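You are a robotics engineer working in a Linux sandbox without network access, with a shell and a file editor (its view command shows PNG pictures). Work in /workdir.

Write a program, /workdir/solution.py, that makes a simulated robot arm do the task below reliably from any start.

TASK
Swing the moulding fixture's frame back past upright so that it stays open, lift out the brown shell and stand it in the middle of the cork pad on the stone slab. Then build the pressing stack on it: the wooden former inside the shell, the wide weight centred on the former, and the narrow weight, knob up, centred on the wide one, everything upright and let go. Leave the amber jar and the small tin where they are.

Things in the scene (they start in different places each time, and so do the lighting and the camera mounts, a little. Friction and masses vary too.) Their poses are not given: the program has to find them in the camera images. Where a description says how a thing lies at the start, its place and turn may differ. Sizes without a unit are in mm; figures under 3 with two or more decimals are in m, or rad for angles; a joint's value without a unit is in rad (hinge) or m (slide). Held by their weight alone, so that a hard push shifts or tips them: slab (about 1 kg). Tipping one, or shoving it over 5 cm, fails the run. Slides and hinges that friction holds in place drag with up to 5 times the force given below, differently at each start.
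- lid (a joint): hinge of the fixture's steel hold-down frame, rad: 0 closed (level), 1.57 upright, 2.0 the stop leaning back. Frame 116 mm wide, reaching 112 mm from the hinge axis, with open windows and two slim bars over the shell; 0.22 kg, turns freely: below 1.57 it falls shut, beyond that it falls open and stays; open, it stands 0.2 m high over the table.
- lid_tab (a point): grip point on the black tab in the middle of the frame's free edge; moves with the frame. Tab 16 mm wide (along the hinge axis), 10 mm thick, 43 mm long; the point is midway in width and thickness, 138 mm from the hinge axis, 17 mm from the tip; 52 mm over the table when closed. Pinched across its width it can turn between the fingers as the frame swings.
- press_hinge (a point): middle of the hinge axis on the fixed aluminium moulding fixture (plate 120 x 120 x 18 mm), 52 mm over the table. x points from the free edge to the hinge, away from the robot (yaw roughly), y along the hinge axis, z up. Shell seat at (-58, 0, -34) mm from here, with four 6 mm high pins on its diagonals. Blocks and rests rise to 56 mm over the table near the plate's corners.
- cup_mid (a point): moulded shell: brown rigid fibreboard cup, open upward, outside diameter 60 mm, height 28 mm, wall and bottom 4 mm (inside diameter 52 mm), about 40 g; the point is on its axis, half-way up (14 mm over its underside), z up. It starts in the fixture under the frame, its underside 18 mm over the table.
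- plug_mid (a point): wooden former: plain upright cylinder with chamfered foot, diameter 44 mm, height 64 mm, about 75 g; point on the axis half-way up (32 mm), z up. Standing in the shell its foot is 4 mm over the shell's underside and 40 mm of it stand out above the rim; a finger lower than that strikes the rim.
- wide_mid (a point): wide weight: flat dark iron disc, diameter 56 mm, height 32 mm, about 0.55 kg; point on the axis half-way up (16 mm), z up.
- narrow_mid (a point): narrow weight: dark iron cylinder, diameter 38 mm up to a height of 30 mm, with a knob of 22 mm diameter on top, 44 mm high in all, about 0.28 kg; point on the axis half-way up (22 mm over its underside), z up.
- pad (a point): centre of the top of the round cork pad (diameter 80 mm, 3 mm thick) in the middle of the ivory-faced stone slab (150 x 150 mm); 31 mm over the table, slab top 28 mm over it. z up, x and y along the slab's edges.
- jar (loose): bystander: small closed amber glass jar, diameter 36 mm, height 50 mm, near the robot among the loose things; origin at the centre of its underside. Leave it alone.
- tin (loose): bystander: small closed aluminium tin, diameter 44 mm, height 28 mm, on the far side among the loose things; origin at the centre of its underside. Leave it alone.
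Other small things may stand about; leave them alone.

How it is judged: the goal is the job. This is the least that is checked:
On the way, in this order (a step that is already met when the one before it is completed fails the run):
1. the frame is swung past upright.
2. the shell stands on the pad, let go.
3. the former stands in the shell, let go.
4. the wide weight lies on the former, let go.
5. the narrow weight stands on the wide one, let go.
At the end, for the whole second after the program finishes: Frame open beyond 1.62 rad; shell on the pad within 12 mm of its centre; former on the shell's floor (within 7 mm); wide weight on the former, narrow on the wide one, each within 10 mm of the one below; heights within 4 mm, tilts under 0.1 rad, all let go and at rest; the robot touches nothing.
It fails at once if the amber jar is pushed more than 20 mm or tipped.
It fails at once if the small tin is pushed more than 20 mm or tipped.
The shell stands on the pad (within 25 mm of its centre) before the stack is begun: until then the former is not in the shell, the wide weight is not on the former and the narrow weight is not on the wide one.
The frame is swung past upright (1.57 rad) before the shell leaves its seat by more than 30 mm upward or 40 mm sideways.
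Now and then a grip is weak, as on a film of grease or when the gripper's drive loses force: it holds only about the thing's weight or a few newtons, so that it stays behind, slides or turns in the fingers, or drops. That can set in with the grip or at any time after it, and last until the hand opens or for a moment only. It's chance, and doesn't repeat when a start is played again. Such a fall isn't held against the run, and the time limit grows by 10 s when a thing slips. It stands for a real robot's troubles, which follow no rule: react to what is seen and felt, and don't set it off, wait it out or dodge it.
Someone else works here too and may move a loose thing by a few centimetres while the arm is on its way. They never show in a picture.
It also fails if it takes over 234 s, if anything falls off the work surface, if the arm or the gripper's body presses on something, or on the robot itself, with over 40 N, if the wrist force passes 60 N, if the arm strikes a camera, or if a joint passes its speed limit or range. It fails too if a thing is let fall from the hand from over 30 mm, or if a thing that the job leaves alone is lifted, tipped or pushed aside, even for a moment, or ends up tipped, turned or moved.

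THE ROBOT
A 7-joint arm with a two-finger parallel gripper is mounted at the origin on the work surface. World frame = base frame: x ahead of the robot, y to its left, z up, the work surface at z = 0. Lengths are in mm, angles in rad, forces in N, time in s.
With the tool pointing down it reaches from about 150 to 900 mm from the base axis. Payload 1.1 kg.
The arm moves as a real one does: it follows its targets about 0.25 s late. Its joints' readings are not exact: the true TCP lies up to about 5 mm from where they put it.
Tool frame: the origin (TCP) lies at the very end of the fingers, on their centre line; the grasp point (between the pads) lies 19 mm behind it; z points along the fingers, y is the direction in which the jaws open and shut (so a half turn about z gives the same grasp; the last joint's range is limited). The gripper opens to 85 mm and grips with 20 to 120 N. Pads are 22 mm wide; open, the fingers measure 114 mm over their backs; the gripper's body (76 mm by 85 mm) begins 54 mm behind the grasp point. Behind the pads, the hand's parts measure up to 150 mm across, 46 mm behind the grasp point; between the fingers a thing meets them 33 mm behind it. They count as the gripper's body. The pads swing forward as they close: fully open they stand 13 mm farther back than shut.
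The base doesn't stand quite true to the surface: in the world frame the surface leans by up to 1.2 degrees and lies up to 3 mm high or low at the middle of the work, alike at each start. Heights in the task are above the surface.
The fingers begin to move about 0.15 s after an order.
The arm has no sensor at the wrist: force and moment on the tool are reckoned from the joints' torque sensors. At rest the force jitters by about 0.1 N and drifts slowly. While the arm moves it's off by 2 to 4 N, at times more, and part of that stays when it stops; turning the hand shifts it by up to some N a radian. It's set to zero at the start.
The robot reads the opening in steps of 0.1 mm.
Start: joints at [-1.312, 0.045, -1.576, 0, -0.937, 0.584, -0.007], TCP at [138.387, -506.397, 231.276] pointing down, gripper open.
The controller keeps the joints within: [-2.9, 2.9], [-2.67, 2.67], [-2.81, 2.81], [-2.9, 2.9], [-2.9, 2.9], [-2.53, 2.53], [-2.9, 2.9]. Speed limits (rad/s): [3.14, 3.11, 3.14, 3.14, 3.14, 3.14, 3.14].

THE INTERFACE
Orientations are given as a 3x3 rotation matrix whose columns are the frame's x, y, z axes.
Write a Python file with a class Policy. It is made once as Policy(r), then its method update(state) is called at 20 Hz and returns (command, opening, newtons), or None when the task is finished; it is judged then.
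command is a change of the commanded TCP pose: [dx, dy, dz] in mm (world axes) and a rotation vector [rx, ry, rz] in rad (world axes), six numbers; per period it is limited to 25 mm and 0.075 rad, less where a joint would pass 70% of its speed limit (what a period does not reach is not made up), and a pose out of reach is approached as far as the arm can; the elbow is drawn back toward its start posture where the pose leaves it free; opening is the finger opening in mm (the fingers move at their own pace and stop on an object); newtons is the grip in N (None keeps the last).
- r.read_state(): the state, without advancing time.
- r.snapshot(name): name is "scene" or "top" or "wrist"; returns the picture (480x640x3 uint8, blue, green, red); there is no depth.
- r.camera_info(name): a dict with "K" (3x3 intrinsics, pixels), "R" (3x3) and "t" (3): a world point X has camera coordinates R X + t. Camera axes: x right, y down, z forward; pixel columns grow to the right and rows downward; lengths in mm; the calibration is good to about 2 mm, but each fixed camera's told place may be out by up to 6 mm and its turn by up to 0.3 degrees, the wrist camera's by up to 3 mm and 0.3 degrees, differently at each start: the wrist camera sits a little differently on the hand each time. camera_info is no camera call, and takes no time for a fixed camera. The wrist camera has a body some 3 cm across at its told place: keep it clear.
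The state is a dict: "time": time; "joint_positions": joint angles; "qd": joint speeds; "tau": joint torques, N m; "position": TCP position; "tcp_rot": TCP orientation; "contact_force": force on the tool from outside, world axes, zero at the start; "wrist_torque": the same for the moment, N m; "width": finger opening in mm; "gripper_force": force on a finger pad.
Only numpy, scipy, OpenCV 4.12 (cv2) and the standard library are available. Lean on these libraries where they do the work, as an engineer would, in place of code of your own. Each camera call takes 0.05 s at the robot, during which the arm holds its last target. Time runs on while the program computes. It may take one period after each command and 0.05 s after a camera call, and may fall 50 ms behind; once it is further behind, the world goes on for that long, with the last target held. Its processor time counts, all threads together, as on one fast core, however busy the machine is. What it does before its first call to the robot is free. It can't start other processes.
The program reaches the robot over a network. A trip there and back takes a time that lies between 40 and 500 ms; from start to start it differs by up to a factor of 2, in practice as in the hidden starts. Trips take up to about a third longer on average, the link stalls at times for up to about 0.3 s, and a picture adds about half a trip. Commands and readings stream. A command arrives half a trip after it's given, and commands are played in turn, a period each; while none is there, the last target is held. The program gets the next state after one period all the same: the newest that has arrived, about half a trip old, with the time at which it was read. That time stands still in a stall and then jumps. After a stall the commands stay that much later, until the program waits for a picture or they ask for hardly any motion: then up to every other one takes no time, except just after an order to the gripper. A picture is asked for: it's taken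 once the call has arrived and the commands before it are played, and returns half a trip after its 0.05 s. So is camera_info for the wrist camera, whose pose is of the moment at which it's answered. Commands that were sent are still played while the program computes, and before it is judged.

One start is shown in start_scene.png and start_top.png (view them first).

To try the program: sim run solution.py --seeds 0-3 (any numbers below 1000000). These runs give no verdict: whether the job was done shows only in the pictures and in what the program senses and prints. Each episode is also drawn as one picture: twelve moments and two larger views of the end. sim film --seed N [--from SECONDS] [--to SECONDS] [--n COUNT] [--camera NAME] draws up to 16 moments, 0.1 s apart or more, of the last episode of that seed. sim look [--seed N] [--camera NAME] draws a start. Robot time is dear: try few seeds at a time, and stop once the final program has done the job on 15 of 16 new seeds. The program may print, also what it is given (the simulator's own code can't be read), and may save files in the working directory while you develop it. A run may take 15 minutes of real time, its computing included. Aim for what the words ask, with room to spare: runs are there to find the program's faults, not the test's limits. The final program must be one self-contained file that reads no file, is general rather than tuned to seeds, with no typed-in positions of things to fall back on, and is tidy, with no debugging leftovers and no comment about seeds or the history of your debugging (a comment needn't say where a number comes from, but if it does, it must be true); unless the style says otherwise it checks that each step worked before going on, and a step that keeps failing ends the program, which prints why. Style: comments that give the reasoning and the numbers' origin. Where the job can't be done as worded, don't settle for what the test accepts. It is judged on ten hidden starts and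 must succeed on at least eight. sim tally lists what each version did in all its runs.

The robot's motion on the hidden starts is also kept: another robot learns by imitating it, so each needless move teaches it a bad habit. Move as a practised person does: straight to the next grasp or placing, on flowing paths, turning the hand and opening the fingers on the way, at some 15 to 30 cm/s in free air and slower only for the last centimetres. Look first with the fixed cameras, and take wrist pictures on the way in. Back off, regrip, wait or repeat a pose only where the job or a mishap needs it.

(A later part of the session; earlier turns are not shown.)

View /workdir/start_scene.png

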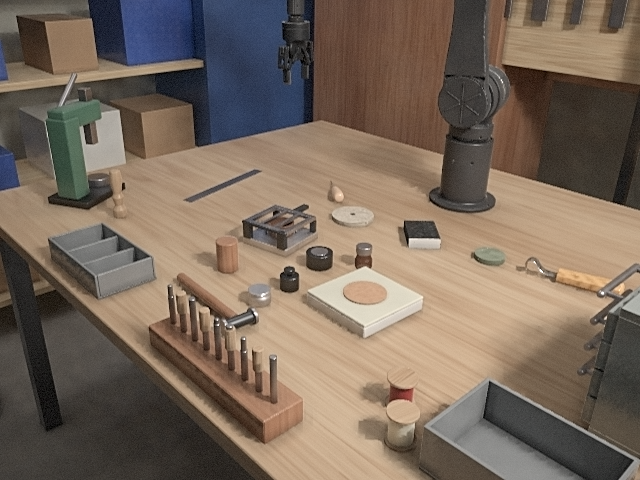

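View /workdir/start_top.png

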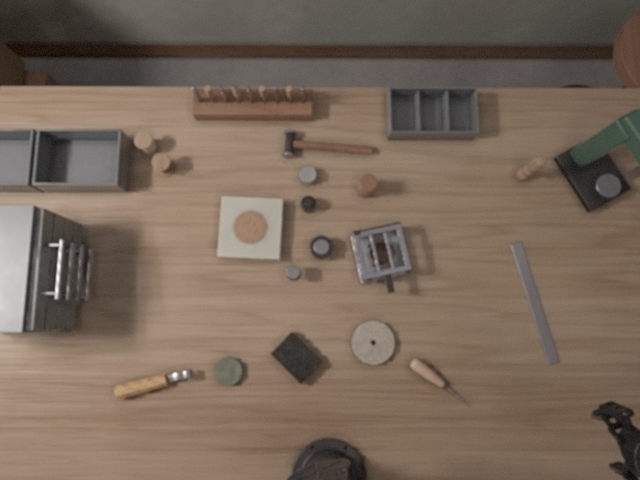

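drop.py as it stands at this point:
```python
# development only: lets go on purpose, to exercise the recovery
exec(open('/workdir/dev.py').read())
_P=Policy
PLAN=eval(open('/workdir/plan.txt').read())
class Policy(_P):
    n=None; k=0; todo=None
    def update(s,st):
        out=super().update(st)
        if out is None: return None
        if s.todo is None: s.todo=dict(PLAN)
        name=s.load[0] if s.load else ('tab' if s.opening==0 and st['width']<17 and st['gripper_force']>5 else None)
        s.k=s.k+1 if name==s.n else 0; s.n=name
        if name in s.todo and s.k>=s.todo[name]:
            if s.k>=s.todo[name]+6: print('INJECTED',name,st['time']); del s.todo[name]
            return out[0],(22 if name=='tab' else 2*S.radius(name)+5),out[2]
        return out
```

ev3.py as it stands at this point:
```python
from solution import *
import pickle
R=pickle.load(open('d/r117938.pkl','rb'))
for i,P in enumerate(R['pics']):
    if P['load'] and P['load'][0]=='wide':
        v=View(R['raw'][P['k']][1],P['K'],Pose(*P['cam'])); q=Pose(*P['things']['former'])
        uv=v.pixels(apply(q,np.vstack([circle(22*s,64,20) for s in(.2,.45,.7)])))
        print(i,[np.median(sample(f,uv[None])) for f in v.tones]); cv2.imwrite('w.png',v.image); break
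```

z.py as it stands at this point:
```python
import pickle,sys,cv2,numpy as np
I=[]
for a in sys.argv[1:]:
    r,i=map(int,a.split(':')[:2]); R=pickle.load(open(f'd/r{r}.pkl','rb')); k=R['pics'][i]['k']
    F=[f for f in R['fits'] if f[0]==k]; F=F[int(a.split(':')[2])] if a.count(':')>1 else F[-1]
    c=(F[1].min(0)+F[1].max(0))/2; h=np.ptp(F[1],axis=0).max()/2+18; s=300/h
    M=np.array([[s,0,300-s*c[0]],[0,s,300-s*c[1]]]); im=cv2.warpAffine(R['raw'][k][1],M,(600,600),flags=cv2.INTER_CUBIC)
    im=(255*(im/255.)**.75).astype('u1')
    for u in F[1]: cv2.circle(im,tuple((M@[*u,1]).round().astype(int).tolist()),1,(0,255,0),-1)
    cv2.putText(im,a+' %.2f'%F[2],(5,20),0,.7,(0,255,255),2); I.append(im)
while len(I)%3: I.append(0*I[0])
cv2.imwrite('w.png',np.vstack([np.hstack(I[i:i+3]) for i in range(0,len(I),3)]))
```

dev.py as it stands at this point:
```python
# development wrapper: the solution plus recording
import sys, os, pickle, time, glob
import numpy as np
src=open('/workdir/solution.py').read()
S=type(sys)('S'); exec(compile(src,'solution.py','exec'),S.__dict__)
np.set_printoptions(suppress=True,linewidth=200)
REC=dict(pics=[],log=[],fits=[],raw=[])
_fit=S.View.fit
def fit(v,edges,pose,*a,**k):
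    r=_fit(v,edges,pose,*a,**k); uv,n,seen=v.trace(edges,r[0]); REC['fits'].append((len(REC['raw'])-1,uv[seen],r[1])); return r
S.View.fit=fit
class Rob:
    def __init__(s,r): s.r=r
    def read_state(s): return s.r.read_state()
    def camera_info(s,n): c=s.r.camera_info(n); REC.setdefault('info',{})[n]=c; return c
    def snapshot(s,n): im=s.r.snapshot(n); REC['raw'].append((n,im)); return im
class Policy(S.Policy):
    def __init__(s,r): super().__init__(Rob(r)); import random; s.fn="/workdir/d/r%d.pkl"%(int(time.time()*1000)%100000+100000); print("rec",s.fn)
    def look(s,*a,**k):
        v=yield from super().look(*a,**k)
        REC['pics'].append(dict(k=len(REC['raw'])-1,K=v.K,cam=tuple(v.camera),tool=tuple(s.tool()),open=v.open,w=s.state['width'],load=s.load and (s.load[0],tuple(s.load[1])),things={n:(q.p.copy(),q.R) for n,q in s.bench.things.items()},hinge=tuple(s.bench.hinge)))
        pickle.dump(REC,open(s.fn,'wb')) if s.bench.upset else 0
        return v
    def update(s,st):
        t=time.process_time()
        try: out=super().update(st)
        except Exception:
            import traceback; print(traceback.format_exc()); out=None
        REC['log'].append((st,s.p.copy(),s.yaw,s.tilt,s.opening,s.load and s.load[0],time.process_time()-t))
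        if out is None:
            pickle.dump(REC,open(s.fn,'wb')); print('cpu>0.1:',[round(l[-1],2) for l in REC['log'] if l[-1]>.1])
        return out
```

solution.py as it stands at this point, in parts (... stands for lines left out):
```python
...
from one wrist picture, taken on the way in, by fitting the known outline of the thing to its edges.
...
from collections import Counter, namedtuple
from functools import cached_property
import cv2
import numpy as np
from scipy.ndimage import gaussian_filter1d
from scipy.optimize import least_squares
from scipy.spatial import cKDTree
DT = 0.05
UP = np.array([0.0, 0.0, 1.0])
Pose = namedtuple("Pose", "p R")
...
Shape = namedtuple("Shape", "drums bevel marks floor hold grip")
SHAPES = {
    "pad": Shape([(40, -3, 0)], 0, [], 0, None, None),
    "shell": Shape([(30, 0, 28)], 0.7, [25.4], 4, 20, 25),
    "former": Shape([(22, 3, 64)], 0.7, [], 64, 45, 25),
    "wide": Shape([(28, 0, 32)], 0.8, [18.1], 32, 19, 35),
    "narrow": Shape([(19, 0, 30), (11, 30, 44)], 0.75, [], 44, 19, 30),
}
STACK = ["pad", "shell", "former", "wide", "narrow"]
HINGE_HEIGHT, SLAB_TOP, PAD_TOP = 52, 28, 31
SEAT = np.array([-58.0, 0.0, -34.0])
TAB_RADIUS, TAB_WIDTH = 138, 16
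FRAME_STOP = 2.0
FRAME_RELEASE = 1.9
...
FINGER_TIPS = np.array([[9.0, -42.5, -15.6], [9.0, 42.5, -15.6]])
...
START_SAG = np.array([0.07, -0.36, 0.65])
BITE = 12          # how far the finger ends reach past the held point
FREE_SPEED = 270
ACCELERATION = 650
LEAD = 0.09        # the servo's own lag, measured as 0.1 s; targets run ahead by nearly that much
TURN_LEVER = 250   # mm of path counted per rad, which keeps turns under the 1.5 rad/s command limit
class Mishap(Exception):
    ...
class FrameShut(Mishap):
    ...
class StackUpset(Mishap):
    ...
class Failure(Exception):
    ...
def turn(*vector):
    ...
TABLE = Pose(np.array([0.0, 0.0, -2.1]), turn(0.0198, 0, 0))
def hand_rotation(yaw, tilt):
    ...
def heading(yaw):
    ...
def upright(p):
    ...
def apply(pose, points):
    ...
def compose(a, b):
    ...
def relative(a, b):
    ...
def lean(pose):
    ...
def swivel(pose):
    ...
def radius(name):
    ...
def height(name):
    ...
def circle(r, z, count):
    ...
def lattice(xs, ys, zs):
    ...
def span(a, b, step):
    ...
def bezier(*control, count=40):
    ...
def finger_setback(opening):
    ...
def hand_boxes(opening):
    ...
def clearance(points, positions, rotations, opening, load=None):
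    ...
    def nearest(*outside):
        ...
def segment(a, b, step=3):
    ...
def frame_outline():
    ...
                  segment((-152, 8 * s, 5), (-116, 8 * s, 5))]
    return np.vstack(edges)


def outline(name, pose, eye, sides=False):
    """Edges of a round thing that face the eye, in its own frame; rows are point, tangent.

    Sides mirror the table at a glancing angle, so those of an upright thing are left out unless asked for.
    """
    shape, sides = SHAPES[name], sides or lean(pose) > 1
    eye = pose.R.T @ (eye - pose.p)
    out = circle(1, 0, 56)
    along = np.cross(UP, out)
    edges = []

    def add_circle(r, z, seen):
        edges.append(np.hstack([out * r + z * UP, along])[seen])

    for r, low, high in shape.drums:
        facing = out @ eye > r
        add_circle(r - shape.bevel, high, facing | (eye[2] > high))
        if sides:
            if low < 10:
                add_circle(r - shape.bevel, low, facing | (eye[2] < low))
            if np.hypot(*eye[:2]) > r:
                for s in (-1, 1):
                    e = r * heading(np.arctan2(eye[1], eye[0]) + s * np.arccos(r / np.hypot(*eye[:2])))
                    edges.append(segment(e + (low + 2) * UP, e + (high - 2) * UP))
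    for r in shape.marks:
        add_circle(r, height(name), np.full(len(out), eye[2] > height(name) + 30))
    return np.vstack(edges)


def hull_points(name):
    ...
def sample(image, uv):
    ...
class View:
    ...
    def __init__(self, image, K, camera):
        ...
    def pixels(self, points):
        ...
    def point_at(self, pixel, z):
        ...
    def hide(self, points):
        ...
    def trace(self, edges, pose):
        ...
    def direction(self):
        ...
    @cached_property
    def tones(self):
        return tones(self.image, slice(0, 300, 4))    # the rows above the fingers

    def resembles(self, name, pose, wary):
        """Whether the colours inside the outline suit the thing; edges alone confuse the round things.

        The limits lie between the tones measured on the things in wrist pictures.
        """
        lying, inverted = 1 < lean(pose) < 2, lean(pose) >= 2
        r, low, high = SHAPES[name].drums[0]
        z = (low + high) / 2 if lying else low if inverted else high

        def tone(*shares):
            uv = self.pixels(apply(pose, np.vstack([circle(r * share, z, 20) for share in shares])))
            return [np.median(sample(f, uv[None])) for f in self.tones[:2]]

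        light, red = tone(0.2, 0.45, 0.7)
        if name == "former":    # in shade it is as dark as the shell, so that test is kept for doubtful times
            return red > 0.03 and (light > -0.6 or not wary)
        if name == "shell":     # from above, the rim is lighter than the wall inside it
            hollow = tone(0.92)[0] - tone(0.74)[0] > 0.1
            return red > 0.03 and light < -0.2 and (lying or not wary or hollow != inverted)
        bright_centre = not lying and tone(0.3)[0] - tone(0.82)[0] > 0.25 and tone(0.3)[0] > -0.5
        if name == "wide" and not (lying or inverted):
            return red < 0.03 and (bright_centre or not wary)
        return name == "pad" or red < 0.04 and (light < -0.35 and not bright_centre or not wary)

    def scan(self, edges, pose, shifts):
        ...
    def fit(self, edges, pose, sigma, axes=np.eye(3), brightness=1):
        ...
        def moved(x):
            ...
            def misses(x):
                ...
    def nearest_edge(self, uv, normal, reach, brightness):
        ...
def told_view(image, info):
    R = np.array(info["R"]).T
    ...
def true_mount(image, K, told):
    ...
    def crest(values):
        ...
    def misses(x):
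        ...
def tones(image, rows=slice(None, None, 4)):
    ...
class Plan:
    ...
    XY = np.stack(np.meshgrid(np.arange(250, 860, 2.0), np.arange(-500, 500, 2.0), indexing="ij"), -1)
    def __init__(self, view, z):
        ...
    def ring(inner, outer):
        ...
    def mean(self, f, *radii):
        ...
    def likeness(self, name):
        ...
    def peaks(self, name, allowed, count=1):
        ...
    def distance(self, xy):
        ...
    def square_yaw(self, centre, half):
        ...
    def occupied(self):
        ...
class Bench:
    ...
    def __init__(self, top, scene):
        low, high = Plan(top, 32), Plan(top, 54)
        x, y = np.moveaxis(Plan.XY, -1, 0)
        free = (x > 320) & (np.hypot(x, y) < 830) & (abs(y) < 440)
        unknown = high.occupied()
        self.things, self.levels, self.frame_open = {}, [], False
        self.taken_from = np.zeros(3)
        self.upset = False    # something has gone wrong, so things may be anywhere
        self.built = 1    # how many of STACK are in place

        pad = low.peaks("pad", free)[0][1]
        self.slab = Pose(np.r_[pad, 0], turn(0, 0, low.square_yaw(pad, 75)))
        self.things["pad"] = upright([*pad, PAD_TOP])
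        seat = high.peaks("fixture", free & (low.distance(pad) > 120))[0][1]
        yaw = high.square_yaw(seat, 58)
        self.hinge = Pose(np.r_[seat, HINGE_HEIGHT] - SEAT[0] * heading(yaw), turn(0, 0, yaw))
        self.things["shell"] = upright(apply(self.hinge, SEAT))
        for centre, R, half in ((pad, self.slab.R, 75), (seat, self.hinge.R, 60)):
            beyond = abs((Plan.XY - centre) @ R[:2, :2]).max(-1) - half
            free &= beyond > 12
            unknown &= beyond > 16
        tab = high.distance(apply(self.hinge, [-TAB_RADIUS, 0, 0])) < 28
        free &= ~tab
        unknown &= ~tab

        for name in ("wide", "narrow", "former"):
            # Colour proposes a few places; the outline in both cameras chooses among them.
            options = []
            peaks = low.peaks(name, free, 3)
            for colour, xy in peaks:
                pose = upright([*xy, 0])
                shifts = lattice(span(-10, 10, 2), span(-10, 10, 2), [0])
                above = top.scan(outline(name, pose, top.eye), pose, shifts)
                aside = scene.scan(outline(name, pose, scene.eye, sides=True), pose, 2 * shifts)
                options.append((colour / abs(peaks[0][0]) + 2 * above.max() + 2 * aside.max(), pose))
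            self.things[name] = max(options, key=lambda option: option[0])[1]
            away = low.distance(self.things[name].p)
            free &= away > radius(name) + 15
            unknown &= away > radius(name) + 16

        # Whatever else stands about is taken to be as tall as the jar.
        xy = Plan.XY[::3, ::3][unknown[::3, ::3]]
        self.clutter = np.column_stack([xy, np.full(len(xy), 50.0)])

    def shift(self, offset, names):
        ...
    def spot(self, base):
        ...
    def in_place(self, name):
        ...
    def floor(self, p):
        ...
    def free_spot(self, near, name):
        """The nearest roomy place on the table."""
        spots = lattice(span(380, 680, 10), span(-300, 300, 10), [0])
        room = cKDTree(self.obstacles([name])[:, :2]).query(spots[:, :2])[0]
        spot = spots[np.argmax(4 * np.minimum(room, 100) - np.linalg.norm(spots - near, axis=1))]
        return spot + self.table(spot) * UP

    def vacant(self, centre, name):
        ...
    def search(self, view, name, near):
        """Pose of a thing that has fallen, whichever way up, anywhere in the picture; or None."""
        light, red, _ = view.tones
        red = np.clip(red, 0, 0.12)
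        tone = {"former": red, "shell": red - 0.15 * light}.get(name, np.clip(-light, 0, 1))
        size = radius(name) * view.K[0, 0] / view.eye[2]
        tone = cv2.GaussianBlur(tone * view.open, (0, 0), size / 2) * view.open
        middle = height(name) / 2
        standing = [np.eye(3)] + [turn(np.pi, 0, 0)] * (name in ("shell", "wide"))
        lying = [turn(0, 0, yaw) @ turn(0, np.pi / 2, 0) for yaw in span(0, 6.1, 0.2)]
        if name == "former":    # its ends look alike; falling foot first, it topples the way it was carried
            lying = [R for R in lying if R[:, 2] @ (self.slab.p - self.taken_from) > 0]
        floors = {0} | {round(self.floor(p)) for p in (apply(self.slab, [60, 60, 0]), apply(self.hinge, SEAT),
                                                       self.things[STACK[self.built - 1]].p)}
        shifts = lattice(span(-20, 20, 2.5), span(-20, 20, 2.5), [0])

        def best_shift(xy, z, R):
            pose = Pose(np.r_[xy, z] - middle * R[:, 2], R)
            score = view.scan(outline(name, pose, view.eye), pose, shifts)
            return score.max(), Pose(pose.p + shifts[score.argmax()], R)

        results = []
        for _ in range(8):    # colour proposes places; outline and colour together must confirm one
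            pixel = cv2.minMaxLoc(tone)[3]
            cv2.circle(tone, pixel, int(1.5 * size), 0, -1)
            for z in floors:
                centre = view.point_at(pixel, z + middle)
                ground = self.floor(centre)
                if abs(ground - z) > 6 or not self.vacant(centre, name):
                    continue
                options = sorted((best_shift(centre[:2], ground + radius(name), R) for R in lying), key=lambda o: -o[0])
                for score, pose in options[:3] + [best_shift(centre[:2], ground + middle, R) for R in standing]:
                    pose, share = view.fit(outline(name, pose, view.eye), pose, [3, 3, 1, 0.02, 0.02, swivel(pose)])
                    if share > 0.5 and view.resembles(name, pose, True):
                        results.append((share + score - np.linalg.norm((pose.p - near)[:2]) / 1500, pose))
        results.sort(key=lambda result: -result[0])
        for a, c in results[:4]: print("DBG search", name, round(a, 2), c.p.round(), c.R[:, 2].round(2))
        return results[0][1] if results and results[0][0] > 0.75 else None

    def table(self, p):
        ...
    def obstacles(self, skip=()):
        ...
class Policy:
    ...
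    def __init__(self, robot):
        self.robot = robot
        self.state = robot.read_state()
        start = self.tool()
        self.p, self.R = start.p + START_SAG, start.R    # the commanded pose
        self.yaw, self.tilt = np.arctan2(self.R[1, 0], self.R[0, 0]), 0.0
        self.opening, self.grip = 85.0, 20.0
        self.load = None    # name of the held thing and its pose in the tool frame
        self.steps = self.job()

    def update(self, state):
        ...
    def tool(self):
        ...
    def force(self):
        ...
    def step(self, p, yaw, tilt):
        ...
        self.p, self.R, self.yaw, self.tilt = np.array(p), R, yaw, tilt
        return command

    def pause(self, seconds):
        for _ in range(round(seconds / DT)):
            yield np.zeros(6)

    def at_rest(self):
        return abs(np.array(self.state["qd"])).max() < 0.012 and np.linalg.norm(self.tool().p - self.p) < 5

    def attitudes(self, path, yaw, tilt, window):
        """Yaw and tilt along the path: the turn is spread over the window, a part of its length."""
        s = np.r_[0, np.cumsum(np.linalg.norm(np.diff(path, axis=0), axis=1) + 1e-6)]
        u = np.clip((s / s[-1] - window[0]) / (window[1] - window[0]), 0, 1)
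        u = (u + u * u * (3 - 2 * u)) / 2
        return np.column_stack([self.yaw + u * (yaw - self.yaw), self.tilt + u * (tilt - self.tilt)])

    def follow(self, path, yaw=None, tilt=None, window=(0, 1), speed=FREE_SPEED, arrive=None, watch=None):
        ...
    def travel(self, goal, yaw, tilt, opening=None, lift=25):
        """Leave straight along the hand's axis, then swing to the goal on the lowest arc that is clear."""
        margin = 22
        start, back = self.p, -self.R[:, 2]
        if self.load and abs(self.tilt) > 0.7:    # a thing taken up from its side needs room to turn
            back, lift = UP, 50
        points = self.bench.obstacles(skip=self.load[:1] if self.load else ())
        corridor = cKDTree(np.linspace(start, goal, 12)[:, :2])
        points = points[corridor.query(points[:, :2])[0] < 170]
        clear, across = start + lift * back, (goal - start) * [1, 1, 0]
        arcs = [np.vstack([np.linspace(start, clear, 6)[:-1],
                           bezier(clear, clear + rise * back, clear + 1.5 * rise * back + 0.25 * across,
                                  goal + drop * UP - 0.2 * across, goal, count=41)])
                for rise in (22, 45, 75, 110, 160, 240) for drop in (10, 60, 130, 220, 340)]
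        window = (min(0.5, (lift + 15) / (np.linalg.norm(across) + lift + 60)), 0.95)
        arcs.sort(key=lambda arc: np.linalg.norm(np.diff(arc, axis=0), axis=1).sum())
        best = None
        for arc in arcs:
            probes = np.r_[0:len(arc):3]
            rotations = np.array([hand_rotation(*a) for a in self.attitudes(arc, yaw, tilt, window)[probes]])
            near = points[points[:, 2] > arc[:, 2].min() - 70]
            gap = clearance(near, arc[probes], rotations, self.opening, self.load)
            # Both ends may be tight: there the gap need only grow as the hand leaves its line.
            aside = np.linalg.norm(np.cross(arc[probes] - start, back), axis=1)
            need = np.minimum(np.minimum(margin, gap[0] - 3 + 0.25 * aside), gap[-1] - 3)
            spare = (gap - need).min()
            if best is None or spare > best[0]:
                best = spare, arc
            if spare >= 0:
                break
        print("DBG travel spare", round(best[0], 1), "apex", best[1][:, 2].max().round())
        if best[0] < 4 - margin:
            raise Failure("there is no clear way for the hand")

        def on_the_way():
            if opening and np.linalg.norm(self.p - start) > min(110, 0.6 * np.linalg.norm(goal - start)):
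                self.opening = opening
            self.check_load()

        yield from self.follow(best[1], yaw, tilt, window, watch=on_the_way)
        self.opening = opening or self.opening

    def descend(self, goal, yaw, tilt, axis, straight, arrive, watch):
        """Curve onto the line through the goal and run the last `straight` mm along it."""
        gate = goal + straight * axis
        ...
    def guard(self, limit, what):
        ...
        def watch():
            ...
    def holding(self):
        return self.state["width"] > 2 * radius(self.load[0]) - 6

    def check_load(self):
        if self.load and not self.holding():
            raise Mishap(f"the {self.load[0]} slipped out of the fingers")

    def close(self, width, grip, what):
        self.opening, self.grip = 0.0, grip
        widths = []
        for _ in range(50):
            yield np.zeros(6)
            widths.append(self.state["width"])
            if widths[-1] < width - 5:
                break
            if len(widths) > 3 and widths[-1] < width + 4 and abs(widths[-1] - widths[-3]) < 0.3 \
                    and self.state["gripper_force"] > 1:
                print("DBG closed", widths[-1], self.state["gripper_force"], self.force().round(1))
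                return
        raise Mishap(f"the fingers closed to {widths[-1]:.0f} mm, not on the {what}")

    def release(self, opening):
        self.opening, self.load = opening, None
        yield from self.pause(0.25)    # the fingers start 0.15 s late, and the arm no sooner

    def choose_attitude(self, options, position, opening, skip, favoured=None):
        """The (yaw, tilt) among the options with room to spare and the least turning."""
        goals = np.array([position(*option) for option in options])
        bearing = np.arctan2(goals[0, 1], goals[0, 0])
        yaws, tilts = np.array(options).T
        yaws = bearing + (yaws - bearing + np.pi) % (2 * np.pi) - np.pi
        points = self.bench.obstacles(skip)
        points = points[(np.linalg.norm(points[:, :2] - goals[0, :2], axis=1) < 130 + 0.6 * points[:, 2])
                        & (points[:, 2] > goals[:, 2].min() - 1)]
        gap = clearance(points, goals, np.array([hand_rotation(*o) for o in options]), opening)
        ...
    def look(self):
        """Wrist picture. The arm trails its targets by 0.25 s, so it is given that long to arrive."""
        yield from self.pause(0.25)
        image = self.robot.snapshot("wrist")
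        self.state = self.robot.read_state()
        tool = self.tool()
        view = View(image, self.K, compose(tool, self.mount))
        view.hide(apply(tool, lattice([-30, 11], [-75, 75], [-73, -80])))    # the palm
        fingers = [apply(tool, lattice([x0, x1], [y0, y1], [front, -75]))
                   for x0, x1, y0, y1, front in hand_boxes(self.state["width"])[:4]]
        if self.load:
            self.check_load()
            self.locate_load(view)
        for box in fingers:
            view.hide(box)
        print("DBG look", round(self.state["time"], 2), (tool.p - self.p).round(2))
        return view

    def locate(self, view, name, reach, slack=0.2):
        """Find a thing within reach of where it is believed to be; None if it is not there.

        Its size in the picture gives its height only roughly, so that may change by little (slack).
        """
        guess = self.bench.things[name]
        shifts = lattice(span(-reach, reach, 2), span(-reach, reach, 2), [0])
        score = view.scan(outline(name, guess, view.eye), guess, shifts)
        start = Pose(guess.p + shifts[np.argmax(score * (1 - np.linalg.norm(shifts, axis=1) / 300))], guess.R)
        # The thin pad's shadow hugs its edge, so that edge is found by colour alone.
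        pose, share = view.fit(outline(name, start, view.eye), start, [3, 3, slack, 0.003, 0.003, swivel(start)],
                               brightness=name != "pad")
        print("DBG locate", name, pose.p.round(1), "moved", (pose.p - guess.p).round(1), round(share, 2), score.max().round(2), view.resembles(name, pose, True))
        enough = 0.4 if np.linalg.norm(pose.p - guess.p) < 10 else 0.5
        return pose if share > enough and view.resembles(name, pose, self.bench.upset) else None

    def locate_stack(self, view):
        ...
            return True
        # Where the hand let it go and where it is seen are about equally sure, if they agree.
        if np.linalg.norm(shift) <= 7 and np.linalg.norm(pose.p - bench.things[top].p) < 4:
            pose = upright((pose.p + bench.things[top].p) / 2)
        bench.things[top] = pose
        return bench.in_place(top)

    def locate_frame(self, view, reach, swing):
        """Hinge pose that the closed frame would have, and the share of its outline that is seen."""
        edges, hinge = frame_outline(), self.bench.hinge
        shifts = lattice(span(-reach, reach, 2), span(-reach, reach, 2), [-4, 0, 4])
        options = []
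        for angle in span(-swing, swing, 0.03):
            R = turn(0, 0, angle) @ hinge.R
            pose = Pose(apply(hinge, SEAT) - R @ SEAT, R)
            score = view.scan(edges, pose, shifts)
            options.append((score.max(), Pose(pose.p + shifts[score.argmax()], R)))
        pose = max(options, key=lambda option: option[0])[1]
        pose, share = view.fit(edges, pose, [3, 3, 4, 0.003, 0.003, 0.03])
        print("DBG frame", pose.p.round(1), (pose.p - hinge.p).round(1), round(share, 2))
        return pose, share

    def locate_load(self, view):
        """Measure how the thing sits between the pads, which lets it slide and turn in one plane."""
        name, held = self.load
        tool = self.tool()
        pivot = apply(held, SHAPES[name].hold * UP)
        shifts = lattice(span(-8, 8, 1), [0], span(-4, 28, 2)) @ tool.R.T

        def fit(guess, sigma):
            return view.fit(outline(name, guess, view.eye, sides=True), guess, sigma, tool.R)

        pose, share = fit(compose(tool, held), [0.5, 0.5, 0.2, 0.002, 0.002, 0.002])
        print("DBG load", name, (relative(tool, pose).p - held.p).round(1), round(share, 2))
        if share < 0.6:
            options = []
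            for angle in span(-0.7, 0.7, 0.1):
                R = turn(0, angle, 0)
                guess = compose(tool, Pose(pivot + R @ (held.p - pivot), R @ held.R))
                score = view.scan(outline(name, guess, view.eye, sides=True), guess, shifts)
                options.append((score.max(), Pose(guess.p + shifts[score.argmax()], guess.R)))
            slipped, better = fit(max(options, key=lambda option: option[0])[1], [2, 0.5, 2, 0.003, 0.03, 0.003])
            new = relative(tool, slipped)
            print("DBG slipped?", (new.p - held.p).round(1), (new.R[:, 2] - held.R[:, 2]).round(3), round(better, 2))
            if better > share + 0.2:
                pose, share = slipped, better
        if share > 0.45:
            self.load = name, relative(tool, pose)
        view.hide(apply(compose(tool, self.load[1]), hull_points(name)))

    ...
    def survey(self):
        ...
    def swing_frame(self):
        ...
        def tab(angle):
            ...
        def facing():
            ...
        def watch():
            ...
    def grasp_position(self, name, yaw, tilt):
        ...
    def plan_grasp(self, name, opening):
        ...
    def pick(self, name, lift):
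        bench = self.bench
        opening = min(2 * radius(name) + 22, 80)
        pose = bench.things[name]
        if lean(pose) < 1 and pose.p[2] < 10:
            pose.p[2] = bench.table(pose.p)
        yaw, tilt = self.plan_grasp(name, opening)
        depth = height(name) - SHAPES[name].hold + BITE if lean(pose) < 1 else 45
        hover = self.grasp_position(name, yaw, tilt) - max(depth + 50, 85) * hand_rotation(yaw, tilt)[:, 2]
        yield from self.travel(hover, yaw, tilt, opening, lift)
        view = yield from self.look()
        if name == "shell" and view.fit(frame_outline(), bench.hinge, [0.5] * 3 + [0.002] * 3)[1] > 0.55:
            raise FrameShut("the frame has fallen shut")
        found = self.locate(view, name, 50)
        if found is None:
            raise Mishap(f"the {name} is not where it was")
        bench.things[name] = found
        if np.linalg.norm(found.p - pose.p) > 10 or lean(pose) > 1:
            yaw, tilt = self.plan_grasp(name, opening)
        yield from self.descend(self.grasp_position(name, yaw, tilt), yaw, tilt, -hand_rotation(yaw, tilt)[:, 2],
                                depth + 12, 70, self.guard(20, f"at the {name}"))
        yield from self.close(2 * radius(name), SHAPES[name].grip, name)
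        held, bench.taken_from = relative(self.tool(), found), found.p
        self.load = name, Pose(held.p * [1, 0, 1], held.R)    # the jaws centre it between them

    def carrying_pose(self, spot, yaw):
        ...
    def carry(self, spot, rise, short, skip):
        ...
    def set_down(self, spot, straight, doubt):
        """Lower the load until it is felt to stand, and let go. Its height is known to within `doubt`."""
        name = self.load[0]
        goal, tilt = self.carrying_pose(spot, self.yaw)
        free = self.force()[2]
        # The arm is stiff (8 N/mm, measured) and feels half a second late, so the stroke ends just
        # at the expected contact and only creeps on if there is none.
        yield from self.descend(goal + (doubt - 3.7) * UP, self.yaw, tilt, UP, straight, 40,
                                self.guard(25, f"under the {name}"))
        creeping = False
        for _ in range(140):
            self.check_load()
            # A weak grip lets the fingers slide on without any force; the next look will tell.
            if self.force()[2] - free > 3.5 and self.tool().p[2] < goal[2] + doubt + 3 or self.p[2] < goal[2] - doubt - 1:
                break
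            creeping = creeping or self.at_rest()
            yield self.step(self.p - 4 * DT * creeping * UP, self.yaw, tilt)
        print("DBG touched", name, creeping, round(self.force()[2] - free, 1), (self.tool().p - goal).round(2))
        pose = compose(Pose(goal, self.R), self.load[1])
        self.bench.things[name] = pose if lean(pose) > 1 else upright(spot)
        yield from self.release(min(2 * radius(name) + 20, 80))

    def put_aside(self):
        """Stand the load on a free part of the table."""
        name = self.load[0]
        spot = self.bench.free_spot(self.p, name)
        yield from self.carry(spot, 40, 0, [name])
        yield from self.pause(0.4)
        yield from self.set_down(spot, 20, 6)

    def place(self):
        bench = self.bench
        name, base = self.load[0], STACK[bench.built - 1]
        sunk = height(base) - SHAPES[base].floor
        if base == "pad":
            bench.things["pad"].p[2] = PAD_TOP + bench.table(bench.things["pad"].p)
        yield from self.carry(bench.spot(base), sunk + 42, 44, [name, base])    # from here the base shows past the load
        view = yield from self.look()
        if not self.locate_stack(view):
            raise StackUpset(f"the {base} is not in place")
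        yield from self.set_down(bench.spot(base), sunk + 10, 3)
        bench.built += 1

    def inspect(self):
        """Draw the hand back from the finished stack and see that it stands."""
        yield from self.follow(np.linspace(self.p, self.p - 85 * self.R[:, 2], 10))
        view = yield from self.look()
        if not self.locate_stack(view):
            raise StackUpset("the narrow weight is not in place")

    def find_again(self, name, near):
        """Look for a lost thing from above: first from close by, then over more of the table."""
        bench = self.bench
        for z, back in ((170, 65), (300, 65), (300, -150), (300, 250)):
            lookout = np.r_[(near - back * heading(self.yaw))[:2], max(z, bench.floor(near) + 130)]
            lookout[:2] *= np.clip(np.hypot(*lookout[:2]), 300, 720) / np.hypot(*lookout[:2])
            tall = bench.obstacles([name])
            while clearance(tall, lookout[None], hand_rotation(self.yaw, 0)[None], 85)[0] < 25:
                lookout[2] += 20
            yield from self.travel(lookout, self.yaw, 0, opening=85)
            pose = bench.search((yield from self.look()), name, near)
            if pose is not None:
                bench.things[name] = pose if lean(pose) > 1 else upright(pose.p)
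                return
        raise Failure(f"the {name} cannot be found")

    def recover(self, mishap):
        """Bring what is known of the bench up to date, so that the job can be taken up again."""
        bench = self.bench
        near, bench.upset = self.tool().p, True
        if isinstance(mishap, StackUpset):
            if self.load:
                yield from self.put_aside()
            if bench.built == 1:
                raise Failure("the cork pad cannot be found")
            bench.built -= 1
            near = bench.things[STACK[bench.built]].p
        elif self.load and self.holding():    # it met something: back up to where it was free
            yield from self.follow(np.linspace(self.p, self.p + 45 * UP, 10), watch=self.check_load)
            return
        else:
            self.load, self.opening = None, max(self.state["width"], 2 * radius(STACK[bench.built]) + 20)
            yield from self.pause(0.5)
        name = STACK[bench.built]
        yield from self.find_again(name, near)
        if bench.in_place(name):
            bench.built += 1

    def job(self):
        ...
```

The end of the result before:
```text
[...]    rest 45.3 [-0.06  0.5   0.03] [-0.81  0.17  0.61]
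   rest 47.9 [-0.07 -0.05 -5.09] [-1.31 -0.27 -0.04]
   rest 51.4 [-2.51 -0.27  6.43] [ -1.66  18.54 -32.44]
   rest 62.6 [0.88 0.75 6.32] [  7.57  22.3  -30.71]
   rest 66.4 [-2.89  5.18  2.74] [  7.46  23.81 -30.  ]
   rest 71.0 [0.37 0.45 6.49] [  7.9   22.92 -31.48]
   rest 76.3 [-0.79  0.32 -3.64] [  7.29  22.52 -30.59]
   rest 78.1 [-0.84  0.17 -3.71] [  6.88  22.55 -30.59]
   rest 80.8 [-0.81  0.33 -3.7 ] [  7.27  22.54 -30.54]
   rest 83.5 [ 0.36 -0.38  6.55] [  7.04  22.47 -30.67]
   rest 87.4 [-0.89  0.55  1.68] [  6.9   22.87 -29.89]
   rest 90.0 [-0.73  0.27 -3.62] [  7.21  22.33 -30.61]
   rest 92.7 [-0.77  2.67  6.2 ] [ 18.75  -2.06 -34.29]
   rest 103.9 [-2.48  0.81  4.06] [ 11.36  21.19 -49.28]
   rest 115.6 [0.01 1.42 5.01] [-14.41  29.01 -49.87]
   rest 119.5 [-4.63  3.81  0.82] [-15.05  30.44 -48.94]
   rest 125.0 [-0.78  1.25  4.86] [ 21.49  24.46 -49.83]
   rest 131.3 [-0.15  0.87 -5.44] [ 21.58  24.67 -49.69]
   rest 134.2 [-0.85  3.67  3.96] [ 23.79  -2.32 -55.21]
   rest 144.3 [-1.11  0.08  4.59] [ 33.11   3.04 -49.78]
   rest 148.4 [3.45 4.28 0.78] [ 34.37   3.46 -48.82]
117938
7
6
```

```bash
cd /workdir; python3 - <<'E'
s=open('solution.py').read()
def rep(a,b):
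    global s
    assert s.count(a)==1,(s.count(a),a)
    s=s.replace(a,b)
def between(a,b,new):
    global s
    i=s.index(a); j=s.index(b,i) if b else len(s)
    s=s[:i]+new+s[j:]
between('        if name == "former":    # in shade','    def scan(','''        if name == "former":    # in shade it is as dark as the empty shell, but no darker than its surround
            return red > 0.03 and (not wary or light > -0.6 or tone(0.85)[0] > tone(1.12)[0] - 0.1)
        if name == "shell":     # from above, the rim is lighter than the wall inside it
            hollow = tone(0.92)[0] - tone(0.74)[0] > 0.1
            return red > 0.03 and light < -0.2 and (not wary or lying or hollow != inverted)
        bright_centre = not lying and tone(8 / r)[0] - tone(23.5 / r)[0] > 0.3    # the wide weight's top
        if name == "wide" and not (lying or inverted):
            return red < 0.03 and (not wary or bright_centre)
        return name == "pad" or red < 0.04 and not bright_centre and (not wary or light < -0.35)

''')
rep("[3, 3, 1, 0.02, 0.02, swivel(pose)]","[3, 3, 0.15, 0.003, 0.003, swivel(pose)]")
rep("4 * np.minimum(room, 100)","10 * np.minimum(room, 115)")
rep('''    def attitudes(self''','''    def catch_up(self):
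        """At rest: should a joint's speed cap have cut commands short, carry on from the true pose."""
        tool = self.tool()
        if np.linalg.norm(tool.p - self.p) > 3:
            self.p = tool.p
        if np.linalg.norm(cv2.Rodrigues(tool.R @ self.R.T)[0]) > 0.012:
            self.R = tool.R

    def attitudes(self''')
rep("        tool = self.tool()\n        view = View(","        tool = self.tool()\n        if self.still():\n            self.catch_up()\n        view = View(")
rep('''    def at_rest(self):
        return abs(np.array(self.state["qd"])).max() < 0.012 and np.linalg.norm(self.tool().p - self.p) < 5
''','''    def still(self):
        return abs(np.array(self.state["qd"])).max() < 0.012
''')
rep("creeping = creeping or self.at_rest()","creeping = creeping or self.still() and np.linalg.norm(self.tool().p - self.p) < 5")
rep("        yield from self.pause(0.4)\n        yield from self.set_down","        yield from self.pause(1.0)\n        if self.still():\n            self.catch_up()\n        yield from self.set_down")
rep("        yield from self.follow(best[1], yaw, tilt, window, watch=on_the_way)","        # A strongly tilted wrist must turn its joints much faster for the same motion.\n        speed = FREE_SPEED if max(abs(tilt), abs(self.tilt)) < 0.7 else 160\n        yield from self.follow(best[1], yaw, tilt, window, speed, watch=on_the_way)")
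between("    def close(self","    def release(",'''    def close(self, width, grip, what):
        """Grip a thing of this width. A grip that stays weak is let go and taken once more."""
        for retry in (False, True):
            if retry:
                yield from self.release(width + 10)
                yield from self.pause(0.3)
            self.opening, self.grip = 0.0, grip
            seated, parted = 0, not retry
            for _ in range(60):
                yield np.zeros(6)
                now = self.state["width"]
                parted = parted or now > width + 4
                if now < width - 5:
                    raise Mishap(f"the fingers closed past the {what}")
                seated = seated + 1 if parted and now < width + 3 else 0
                if seated >= 2 and self.state["gripper_force"] > 0.6 * grip:
                    print("DBG closed", now, self.state["gripper_force"], self.force().round(1))
                    return
                if seated > 14:
                    break
        raise Mishap(f"the fingers got no firm hold of the {what}")

''')
open('solution.py','w').write(s)
E
cat > ev4.py <<'E'
from solution import *
import pickle
R=pickle.load(open('d/r117938.pkl','rb')); P=R['pics'][15]
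v=View(R['raw'][P['k']][1],P['K'],Pose(*P['cam'])); print('shaded former',v.resembles('former',Pose(*P['things']['former']),True))
R=pickle.load(open('d/r10.pkl','rb'))
for i in (9,11,15):
    P=R['pics'][i]; v=View(R['raw'][P['k']][1],P['K'],Pose(*P['cam']))
    print('empty shell as',[(n,v.resembles(n,upright([556,-252,z]),True)) for n,z in(('former',33),('wide',95),('narrow',127),('shell',31))])
for r in (6,7,8,9,117937):
    R=pickle.load(open(f'd/r{r}.pkl','rb'))
    P=R['pics'][-2]; v=View(R['raw'][P['k']][1],P['K'],Pose(*P['cam'])); w=Pose(*P['things']['wide'])
    Q=R['pics'][-1]; u=View(R['raw'][Q['k']][1],Q['K'],Pose(*Q['cam']))
    print(r,'bare wide as narrow',v.resembles('narrow',upright(w.p+32*UP),False),'as wide',v.resembles('wide',w,True),'final narrow',u.resembles('narrow',Pose(*Q['things']['narrow']),True))
R=pickle.load(open('d/r117937.pkl','rb')); I=[]
for i,P in enumerate(R['pics']):
    v=View(R['raw'][P['k']][1],P['K'],Pose(*P['cam'])); q=Pose(*P['things']['former'])
    if P['load'] and P['load'][0]=='former': q=compose(Pose(*P['tool']),Pose(*P['load'][1]))
    elif np.linalg.norm(q.p[:2]-P['tool'][0][:2])>95 or q.p[2]>30: continue
    c=v.pixels(apply(q,32*UP)); h=75 if not P['load'] else 110; s=240/h
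    im=cv2.warpAffine(v.image,np.array([[s,0,240-s*c[0]],[0,s,240-s*c[1]]]),(480,480),flags=cv2.INTER_CUBIC); cv2.putText(im,str(i),(5,25),0,.8,(0,255,255),2); I.append(im)
I=I[:8]
while len(I)%4: I.append(0*I[0])
cv2.imwrite('w.png',(255*(np.vstack([np.hstack(I[i:i+4]) for i in range(0,len(I),4)])/255)**.75).astype('u1'))
E
python3 ev4.py
```

View /workdir/w.png

```text
shaded former False
empty shell as [('former', np.False_), ('wide', np.False_), ('narrow', np.False_), ('shell', np.True_)]
empty shell as [('former', np.False_), ('wide', np.False_), ('narrow', np.False_), ('shell', np.True_)]
empty shell as [('former', np.False_), ('wide', np.False_), ('narrow', np.False_), ('shell', np.True_)]
6 bare wide as narrow False as wide True final narrow True
7 bare wide as narrow True as wide True final narrow True
8 bare wide as narrow False as wide True final narrow True
9 bare wide as narrow False as wide True final narrow True
117937 bare wide as narrow True as wide True final narrow True
```

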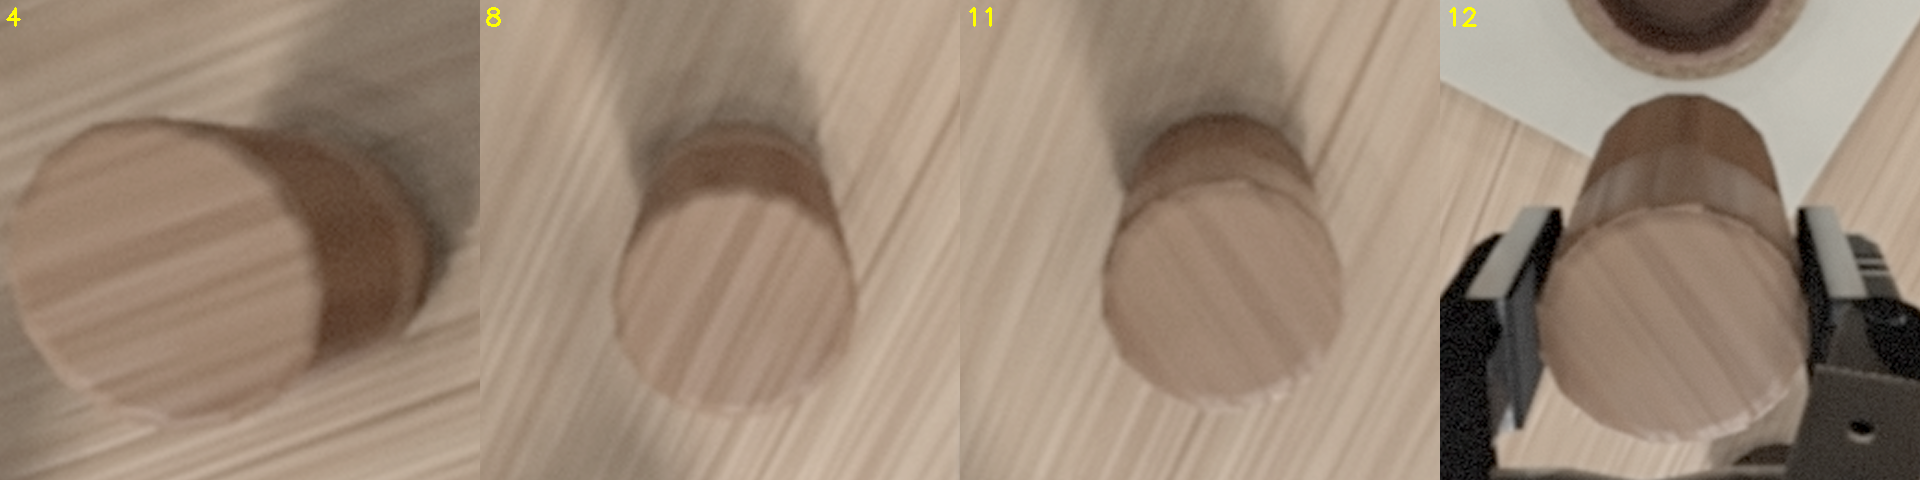

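```bash
cd /workdir; python3 - <<'E'
s=open('solution.py').read()
def rep(a,b):
    global s
    assert s.count(a)==1,(s.count(a),a)
    s=s.replace(a,b)
rep('''        if name == "former":    # in shade it is as dark as the empty shell, but no darker than its surround
            return red > 0.03 and (not wary or light > -0.6 or tone(0.85)[0] > tone(1.12)[0] - 0.1)''','''        if name == "former":
            return red > 0.03 and (not wary or light > -0.6)''')
rep('''        The limits lie between the tones measured on the things in wrist pictures.
''','''        The limits lie between the tones measured on the things in wrist pictures. Those that a
        shadow can upset apply only when wary, that is, when the thing might be anywhere.
''')
rep('''        bright_centre = not lying and tone(8 / r)[0] - tone(23.5 / r)[0] > 0.3    # the wide weight's top
''','''        core = tone(0.3)[0]    # only the wide weight's top is bright in the middle
        bright_centre = not lying and core > -0.5 and core - tone(0.82 if name == "wide" else 1.05)[0] > 0.3
''')
rep("view.resembles(name, pose, self.bench.upset)","view.resembles(name, pose, False)")
rep("        self.upset = False    # something has gone wrong, so things may be anywhere\n","")
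rep("near, bench.upset = self.tool().p, True","near = self.tool().p")
open('solution.py','w').write(s)
E
sed -i "s/pickle.dump(REC,open(s.fn,'wb')) if s.bench.upset else 0/pickle.dump(REC,open(s.fn,'wb')) if len(REC['pics'])>10 else 0/" dev.py
python3 ev4.py | tail -5
cat > ev5.py <<'E'
from solution import *
import pickle
np.set_printoptions(precision=2,suppress=True,linewidth=200)
def grain(v,q):
    g=np.log(cv2.GaussianBlur(v.image.astype('f').mean(2),(0,0),1.)+6)
    a=np.linspace(0,2*np.pi,120,endpoint=False)[:,None]; r=np.linspace(3,18,24)[None]
    f=lambda im:sample(im,v.pixels(apply(q,np.dstack([r*np.cos(a),r*np.sin(a),0*r*a+64]))))
    p=(f(g)-f(cv2.GaussianBlur(g,(0,0),5)))*np.sqrt(r); p-=p.mean(); return p/np.linalg.norm(p)
G=[]
for r in (117937,117938,10,6,7):
    R=pickle.load(open(f'd/r{r}.pkl','rb'))
    for i,P in enumerate(R['pics'][:-1]):
        q=Pose(*R['pics'][i+1]['things']['former']); t=P['tool'][0]
        if not P['load'] and np.linalg.norm(q.p[:2]-t[:2])<25 and t[2]<135 and lean(q)<.1 and abs(q.p[2])<5:
            G.append((r,i,grain(View(R['raw'][P['k']][1],P['K'],Pose(*P['cam'])),q)))
for r,i,a in G: print(r,i,np.array([max((a*np.roll(b,k,0)).sum() for k in range(120)) for _,_,b in G]))
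E
python3 ev5.py
```

```text
6 bare wide as narrow False as wide True final narrow True
7 bare wide as narrow True as wide True final narrow True
8 bare wide as narrow True as wide True final narrow True
9 bare wide as narrow True as wide True final narrow True
117937 bare wide as narrow False as wide True final narrow True
117937 8 [1.   0.38 0.41 0.27 1.   0.98 0.3  0.33]
117937 11 [0.38 1.   0.52 0.41 0.38 0.41 0.49 0.55]
117938 8 [0.41 0.52 1.   0.79 0.41 0.4  0.44 0.52]
117938 10 [0.27 0.41 0.79 1.   0.28 0.27 0.35 0.47]
10 6 [1.   0.38 0.41 0.28 1.   0.98 0.3  0.34]
10 8 [0.98 0.41 0.4  0.27 0.98 1.   0.31 0.35]
6 3 [0.3  0.49 0.44 0.35 0.3  0.31 1.   0.39]
7 3 [0.33 0.55 0.52 0.47 0.34 0.35 0.39 1.  ]
```

```bash
cd /workdir; python3 - <<'E'
s=open('solution.py').read()
def rep(a,b):
    global s
    assert s.count(a)==1,(s.count(a),a)
    s=s.replace(a,b)
def between(a,b,new):
    global s
    i=s.index(a); j=s.index(b,i) if b else len(s)
    s=s[:i]+new+s[j:]
between("        core = tone(0.3)[0]","    def scan(",'''        bright_centre = not lying and tone(0.3)[0] - tone(0.82)[0] > 0.3
        if name == "wide" and not (lying or inverted):
            return red < 0.03 and (not wary or bright_centre)
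        return name == "pad" or red < 0.04 and (not wary or light < -0.4 and not bright_centre)

    def grain(self, pose):
        """The fine pattern on the former's upper end, by angle (rows) and radius, of unit length."""
        radii = np.linspace(3, 18, 24)
        uv = self.pixels(apply(pose, np.stack([circle(r, height("former"), 120) for r in radii], 1)))
        light = self.tones[0]
        pattern = sample(light - cv2.GaussianBlur(light, (0, 0), 5), uv) * np.sqrt(radii)
        pattern -= pattern.mean()
        return pattern / np.linalg.norm(pattern)

''')
between('''        if name == "former":    # its ends look alike''',"        floors = {0}","")
rep("self.taken_from = np.zeros(3)\n        ","")
rep("held, bench.taken_from = relative(self.tool(), found), found.p","held = relative(self.tool(), found)")
rep('''        self.steps = self.job()''','''        self.top_grain = None    # the former's upper end as first seen
        self.ends_seen = None    # since the former last fell: how like that each end shown has been
        self.steps = self.job()''')
rep('''    def locate_frame(self''','''    def wrong_end_up(self, view, pose):
        """The former's ends differ too little in shape, so its top is known again by the wood's grain."""
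        grain = view.grain(pose)
        if self.top_grain is None:
            self.top_grain = grain
        if self.ends_seen is None:
            return False
        seen = self.ends_seen
        seen.append(max(np.sum(self.top_grain * np.roll(grain, k, 0)) for k in range(len(grain))))
        print("DBG grain", seen)
        # The same end has matched by 0.79 and more, other ends by up to 0.55. Failing that, the better wins.
        wrong = seen[-1] < 0.65 and (len(seen) == 1 or len(seen) == 2 and seen[1] < seen[0])
        if not wrong:
            self.ends_seen = None
        return wrong

    def locate_frame(self''')
rep('''        bench.things[name] = found
''','''        if name == "former" and lean(found) < 1 and self.wrong_end_up(view, found):
            bench.things[name] = Pose(found.p + height(name) * UP, turn(np.pi, 0, 0))
            return
        bench.things[name] = found
''')
rep('''                bench.things[name] = pose if lean(pose) > 1 else upright(pose.p)
''','''                bench.things[name] = pose if lean(pose) > 1 else upright(pose.p)
                self.ends_seen = [] if name == "former" else self.ends_seen
''')
rep('''        if not self.locate_stack(view):
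            raise StackUpset("the narrow weight is not in place")''','''        wide = self.bench.things["wide"]    # if all of its top shows, nothing stands on it
        bare = view.fit(outline("wide", wide, view.eye), wide, [1, 1, 0.2, 0.002, 0.002, 1e-4])[1]
        print("DBG bare", bare)
        if bare > 0.75 or not self.locate_stack(view):
            raise StackUpset("the narrow weight is not in place")''')
rep('''    Sides mirror the table at a glancing angle, so those of an upright thing are left out unless asked for.
''','''    Sides mirror the table at a glancing angle, so those of an upright thing are left out unless asked for.
''')
open('solution.py','w').write(s)
E
echo "{'former':17}" > plan.txt; sim run drop.py --seeds 7-9 | grep -v -E "DBG (look|travel|mount|closed|stack|attitude)"
```

```text
seed 7: ran (72.01 s, 1.39 s of it while the program computed)
  peaks (forces smoothed over 0.04 s; joint_speed as a share of its limit): {'wrist_N': 32.92, 'joint_speed': 0.42}
  printed:
    rec /workdir/d/r145003.pkl
    DBG frame [ 588.9 -162.9   52.1] [11.3 -2.2  0.1] 0.91
    DBG locate shell [ 529.8 -154.9   18.4] moved [-1.6  0.3  0.2] 0.82 0.72 True
    DBG load shell [ 0.7  0.1 -0.4] 0.6
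    DBG locate pad [502.9 210.3  31.9] moved [-0.5 -0.5  0.8] 1.0 0.74 True
    DBG touched shell True 4.8 [0.97 0.26 0.47]
    DBG locate former [431.6  56.6   0.5] moved [-13.8   5.8  -0. ] 0.57 0.42 True
    INJECTED former 22.075
    22.9 s: the former slipped out of the fingers
    DBG search former 1.0 [300. 276.  23.] [-0.15 -0.99 -0.  ]
    DBG search former 1.0 [290. 209.  23.] [0.15 0.99 0.  ]
    DBG search former 0.96 [300. 276.  23.] [-0.15 -0.99 -0.  ]
    DBG search former 0.93 [290. 209.  23.] [0.15 0.99 0.  ]
    DBG locate former [299.3 270.4  22.8] moved [-1.  -5.3  0. ] 0.67 0.45 True
    DBG touched former True 4.4 [-0.17  0.09 -0.73]
    DBG locate former [409.   10.2   0.5] moved [-1.   0.2 -0. ] 0.61 0.42 True
    DBG grain [np.float64(0.6730555744152418)]
    DBG load former [1.4 0.  0.1] 0.57
    DBG slipped? [ 2.1  0.1 -3.1] [ 0.001 -0.002  0.   ] 0.64
    DBG locate shell [505.6 212.8  32.2] moved [2.7 2.5 0.3] 0.7 0.56 True
    DBG touched former True 4.3 [ 0.19 -0.35 -1.21]
    DBG locate wide [ 655.7 -158.9   -0.1] moved [-3.7  2.3 -0.3] 0.83 0.65 True
    DBG load wide [-1.5 -0.2  0.8] 0.51
    DBG slipped? [-3.  -0.   4.2] [-0.008 -0.002  0.003] 0.8
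    DBG locate former [505.5 212.9  36.2] moved [1.2 1.3 0.2] 0.84 0.56 True
    DBG touched wide True 0.6 [ 0.23  0.21 -1.9 ]
    DBG locate narrow [592.2  96.3   0.6] moved [-1.2  7.4  0. ] 0.85 0.56 True
    DBG load narrow [ 1.  -0.1  0.2] 0.72
    DBG locate wide [507.7 213.1 100.2] moved [2.9 0.9 0.1] 0.99 0.66 True
    DBG touched narrow True 3.6 [ 0.06 -0.41 -0.1 ]
    DBG bare 0.5982142857142857
    DBG locate narrow [507.8 213.  132.2] moved [1.5 0.4 0.1] 0.69 0.44 True
    cpu>0.1: [0.34, 0.12, 0.64, 0.1, 0.12]
seed 8: ran (108.8 s, 1.78 s of it while the program computed)
  peaks (forces smoothed over 0.04 s; joint_speed as a share of its limit): {'wrist_N': 20.37, 'joint_speed': 0.43}; upsets: ['slab was moved 16 mm at 16.1 s']
  printed:
    rec /workdir/d/r144988.pkl
    DBG frame [534.1 300.6  52.6] [3.3 2.9 0.6] 0.82
    DBG locate shell [475.7 289.7  18.8] moved [-1.6  0.2  0.3] 0.87 0.73 True
    DBG load shell [-0.6 -0.  -0.1] 0.66
    DBG locate pad [ 581.3 -215.1   31.2] moved [ 0.  -0.5 -0.3] 1.0 0.71 True
    DBG touched shell True 3.8 [ 0.6  -0.32  0.07]
    DBG locate former [ 412.  -122.8    0.3] moved [-3.3  1.8  0. ] 0.48 0.53 True
    INJECTED former 24.275
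    25.1 s: the former slipped out of the fingers
    DBG search former 0.95 [ 453. -106.    0.] [-0.  0.  1.]
    DBG search former 0.92 [ 453. -106.    0.] [-0.  0.  1.]
    DBG locate former [ 451.7 -106.4    0.3] moved [-1.2  0.   0. ] 0.66 0.39 True
    DBG grain [np.float64(0.49665181304472406)]
    DBG locate former [ 449.4 -102.9   64.5] moved [-2.3  3.5  0.1] 0.65 0.37 True
    DBG touched former False 4.1 [0.1  0.15 3.24]
    DBG locate former [ 371.1 -128.    22.3] moved [2.7 5.5 0.1] 0.66 0.39 True
    DBG touched former False 4.8 [ 0.12 -0.21  3.34]
    DBG locate former [396.6 -93.9   0.3] moved [ 6.6  6.1 -0. ] 0.64 0.54 True
    DBG grain [np.float64(0.49665181304472406), np.float64(0.38976696406951283)]
    DBG locate former [393.4 -92.6  64.3] moved [-3.2  1.3  0. ] 0.68 0.47 True
    DBG touched former False 6.0 [ 0.12 -0.33  6.28]
    DBG locate former [ 367.6 -109.9   22.4] moved [6.6 3.6 0.1] 0.52 0.37 True
    DBG touched former False 4.5 [ 0.28 -0.08  3.78]
    DBG locate former [397.4 -84.9   0.4] moved [7.4 5.1 0.1] 0.62 0.41 True
    DBG grain [np.float64(0.49665181304472406), np.float64(0.38976696406951283), np.float64(0.33320062303961395)]
    DBG load former [-0.2  0.  -0.1] 0.86
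    DBG locate shell [ 582.4 -214.6   31.2] moved [1.1 0.4 0.1] 0.64 0.47 True
    DBG touched former True 4.0 [ 0.38 -0.43 -1.12]
    DBG locate wide [513.7  11.1   0.5] moved [ 0.5 -0.3  0.1] 0.86 0.74 True
    DBG load wide [ 0.2 -0.   0.3] 0.81
    DBG locate former [ 582.8 -216.7   35.2] moved [ 1.  -1.9  0. ] 0.84 0.4 True
    DBG touched wide True 4.1 [ 0.24 -0.03 -0.67]
    DBG locate narrow [525.5 -94.1   0.4] moved [ 0.2 -1.5  0.1] 0.76 0.5 True
    DBG load narrow [-0.2 -0.1  0.4] 0.65
    DBG locate wide [ 583.2 -217.    99.3] moved [ 0.8 -1.2  0.1] 0.97 0.7 True
    DBG touched narrow True 4.3 [ 0.19 -0.18 -0.72]
    DBG bare 0.5803571428571429
    DBG locate narrow [ 584.1 -217.3  131.3] moved [ 1.3 -0.9  0. ] 0.63 0.38 True
    cpu>0.1: [0.34, 0.14, 0.58, 0.11, 0.11, 0.14, 0.14, 0.15]
seed 9: ran (29.42 s, 0.87 s of it while the program computed)
  peaks (forces smoothed over 0.04 s; joint_speed as a share of its limit): {'wrist_N': 17.51, 'joint_speed': 0.22}; upsets: ['slab was moved 22 mm at 15.0 s']
  printed:
    rec /workdir/d/r144919.pkl
    DBG frame [ 628.9 -313.1   51.6] [-6.3 -5.3 -0.4] 0.97
    DBG locate shell [ 571.  -302.6   17.7] moved [-1.   0.4  0.4] 0.81 0.64 True
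    DBG load shell [-0.4 -0.4  0. ] 0.64
    DBG locate pad [602.2 285.9  31.6] moved [0.3 0.8 0.8] 1.0 0.67 True
    DBG touched shell True 3.6 [ 0.33  0.21 -0.31]
    DBG locate former [486.   -7.9   0. ] moved [ 2.1  5.  -0.1] 0.71 0.37 True
    INJECTED former 23.775
    25.2 s: the former slipped out of the fingers
    DBG search former 0.78 [577. 155.  22.] [1.   0.04 0.  ]
    DBG search former 0.77 [644. 158.  22.] [-1.   -0.04 -0.  ]
    DBG search former 0.75 [644. 158.  22.] [-1.   -0.04 -0.  ]
    DBG search former 0.73 [577. 155.  22.] [1.   0.04 0.  ]
    Stopped: there is no room for the hand
    cpu>0.1: [0.35, 0.14, 0.58]
seed 7 drawn, picture: /workdir/pics/film_32_7.png
seed 8 drawn, picture: /workdir/pics/film_32_8.png
seed 9 drawn, picture: /workdir/pics/film_32_9.png
3 run
```

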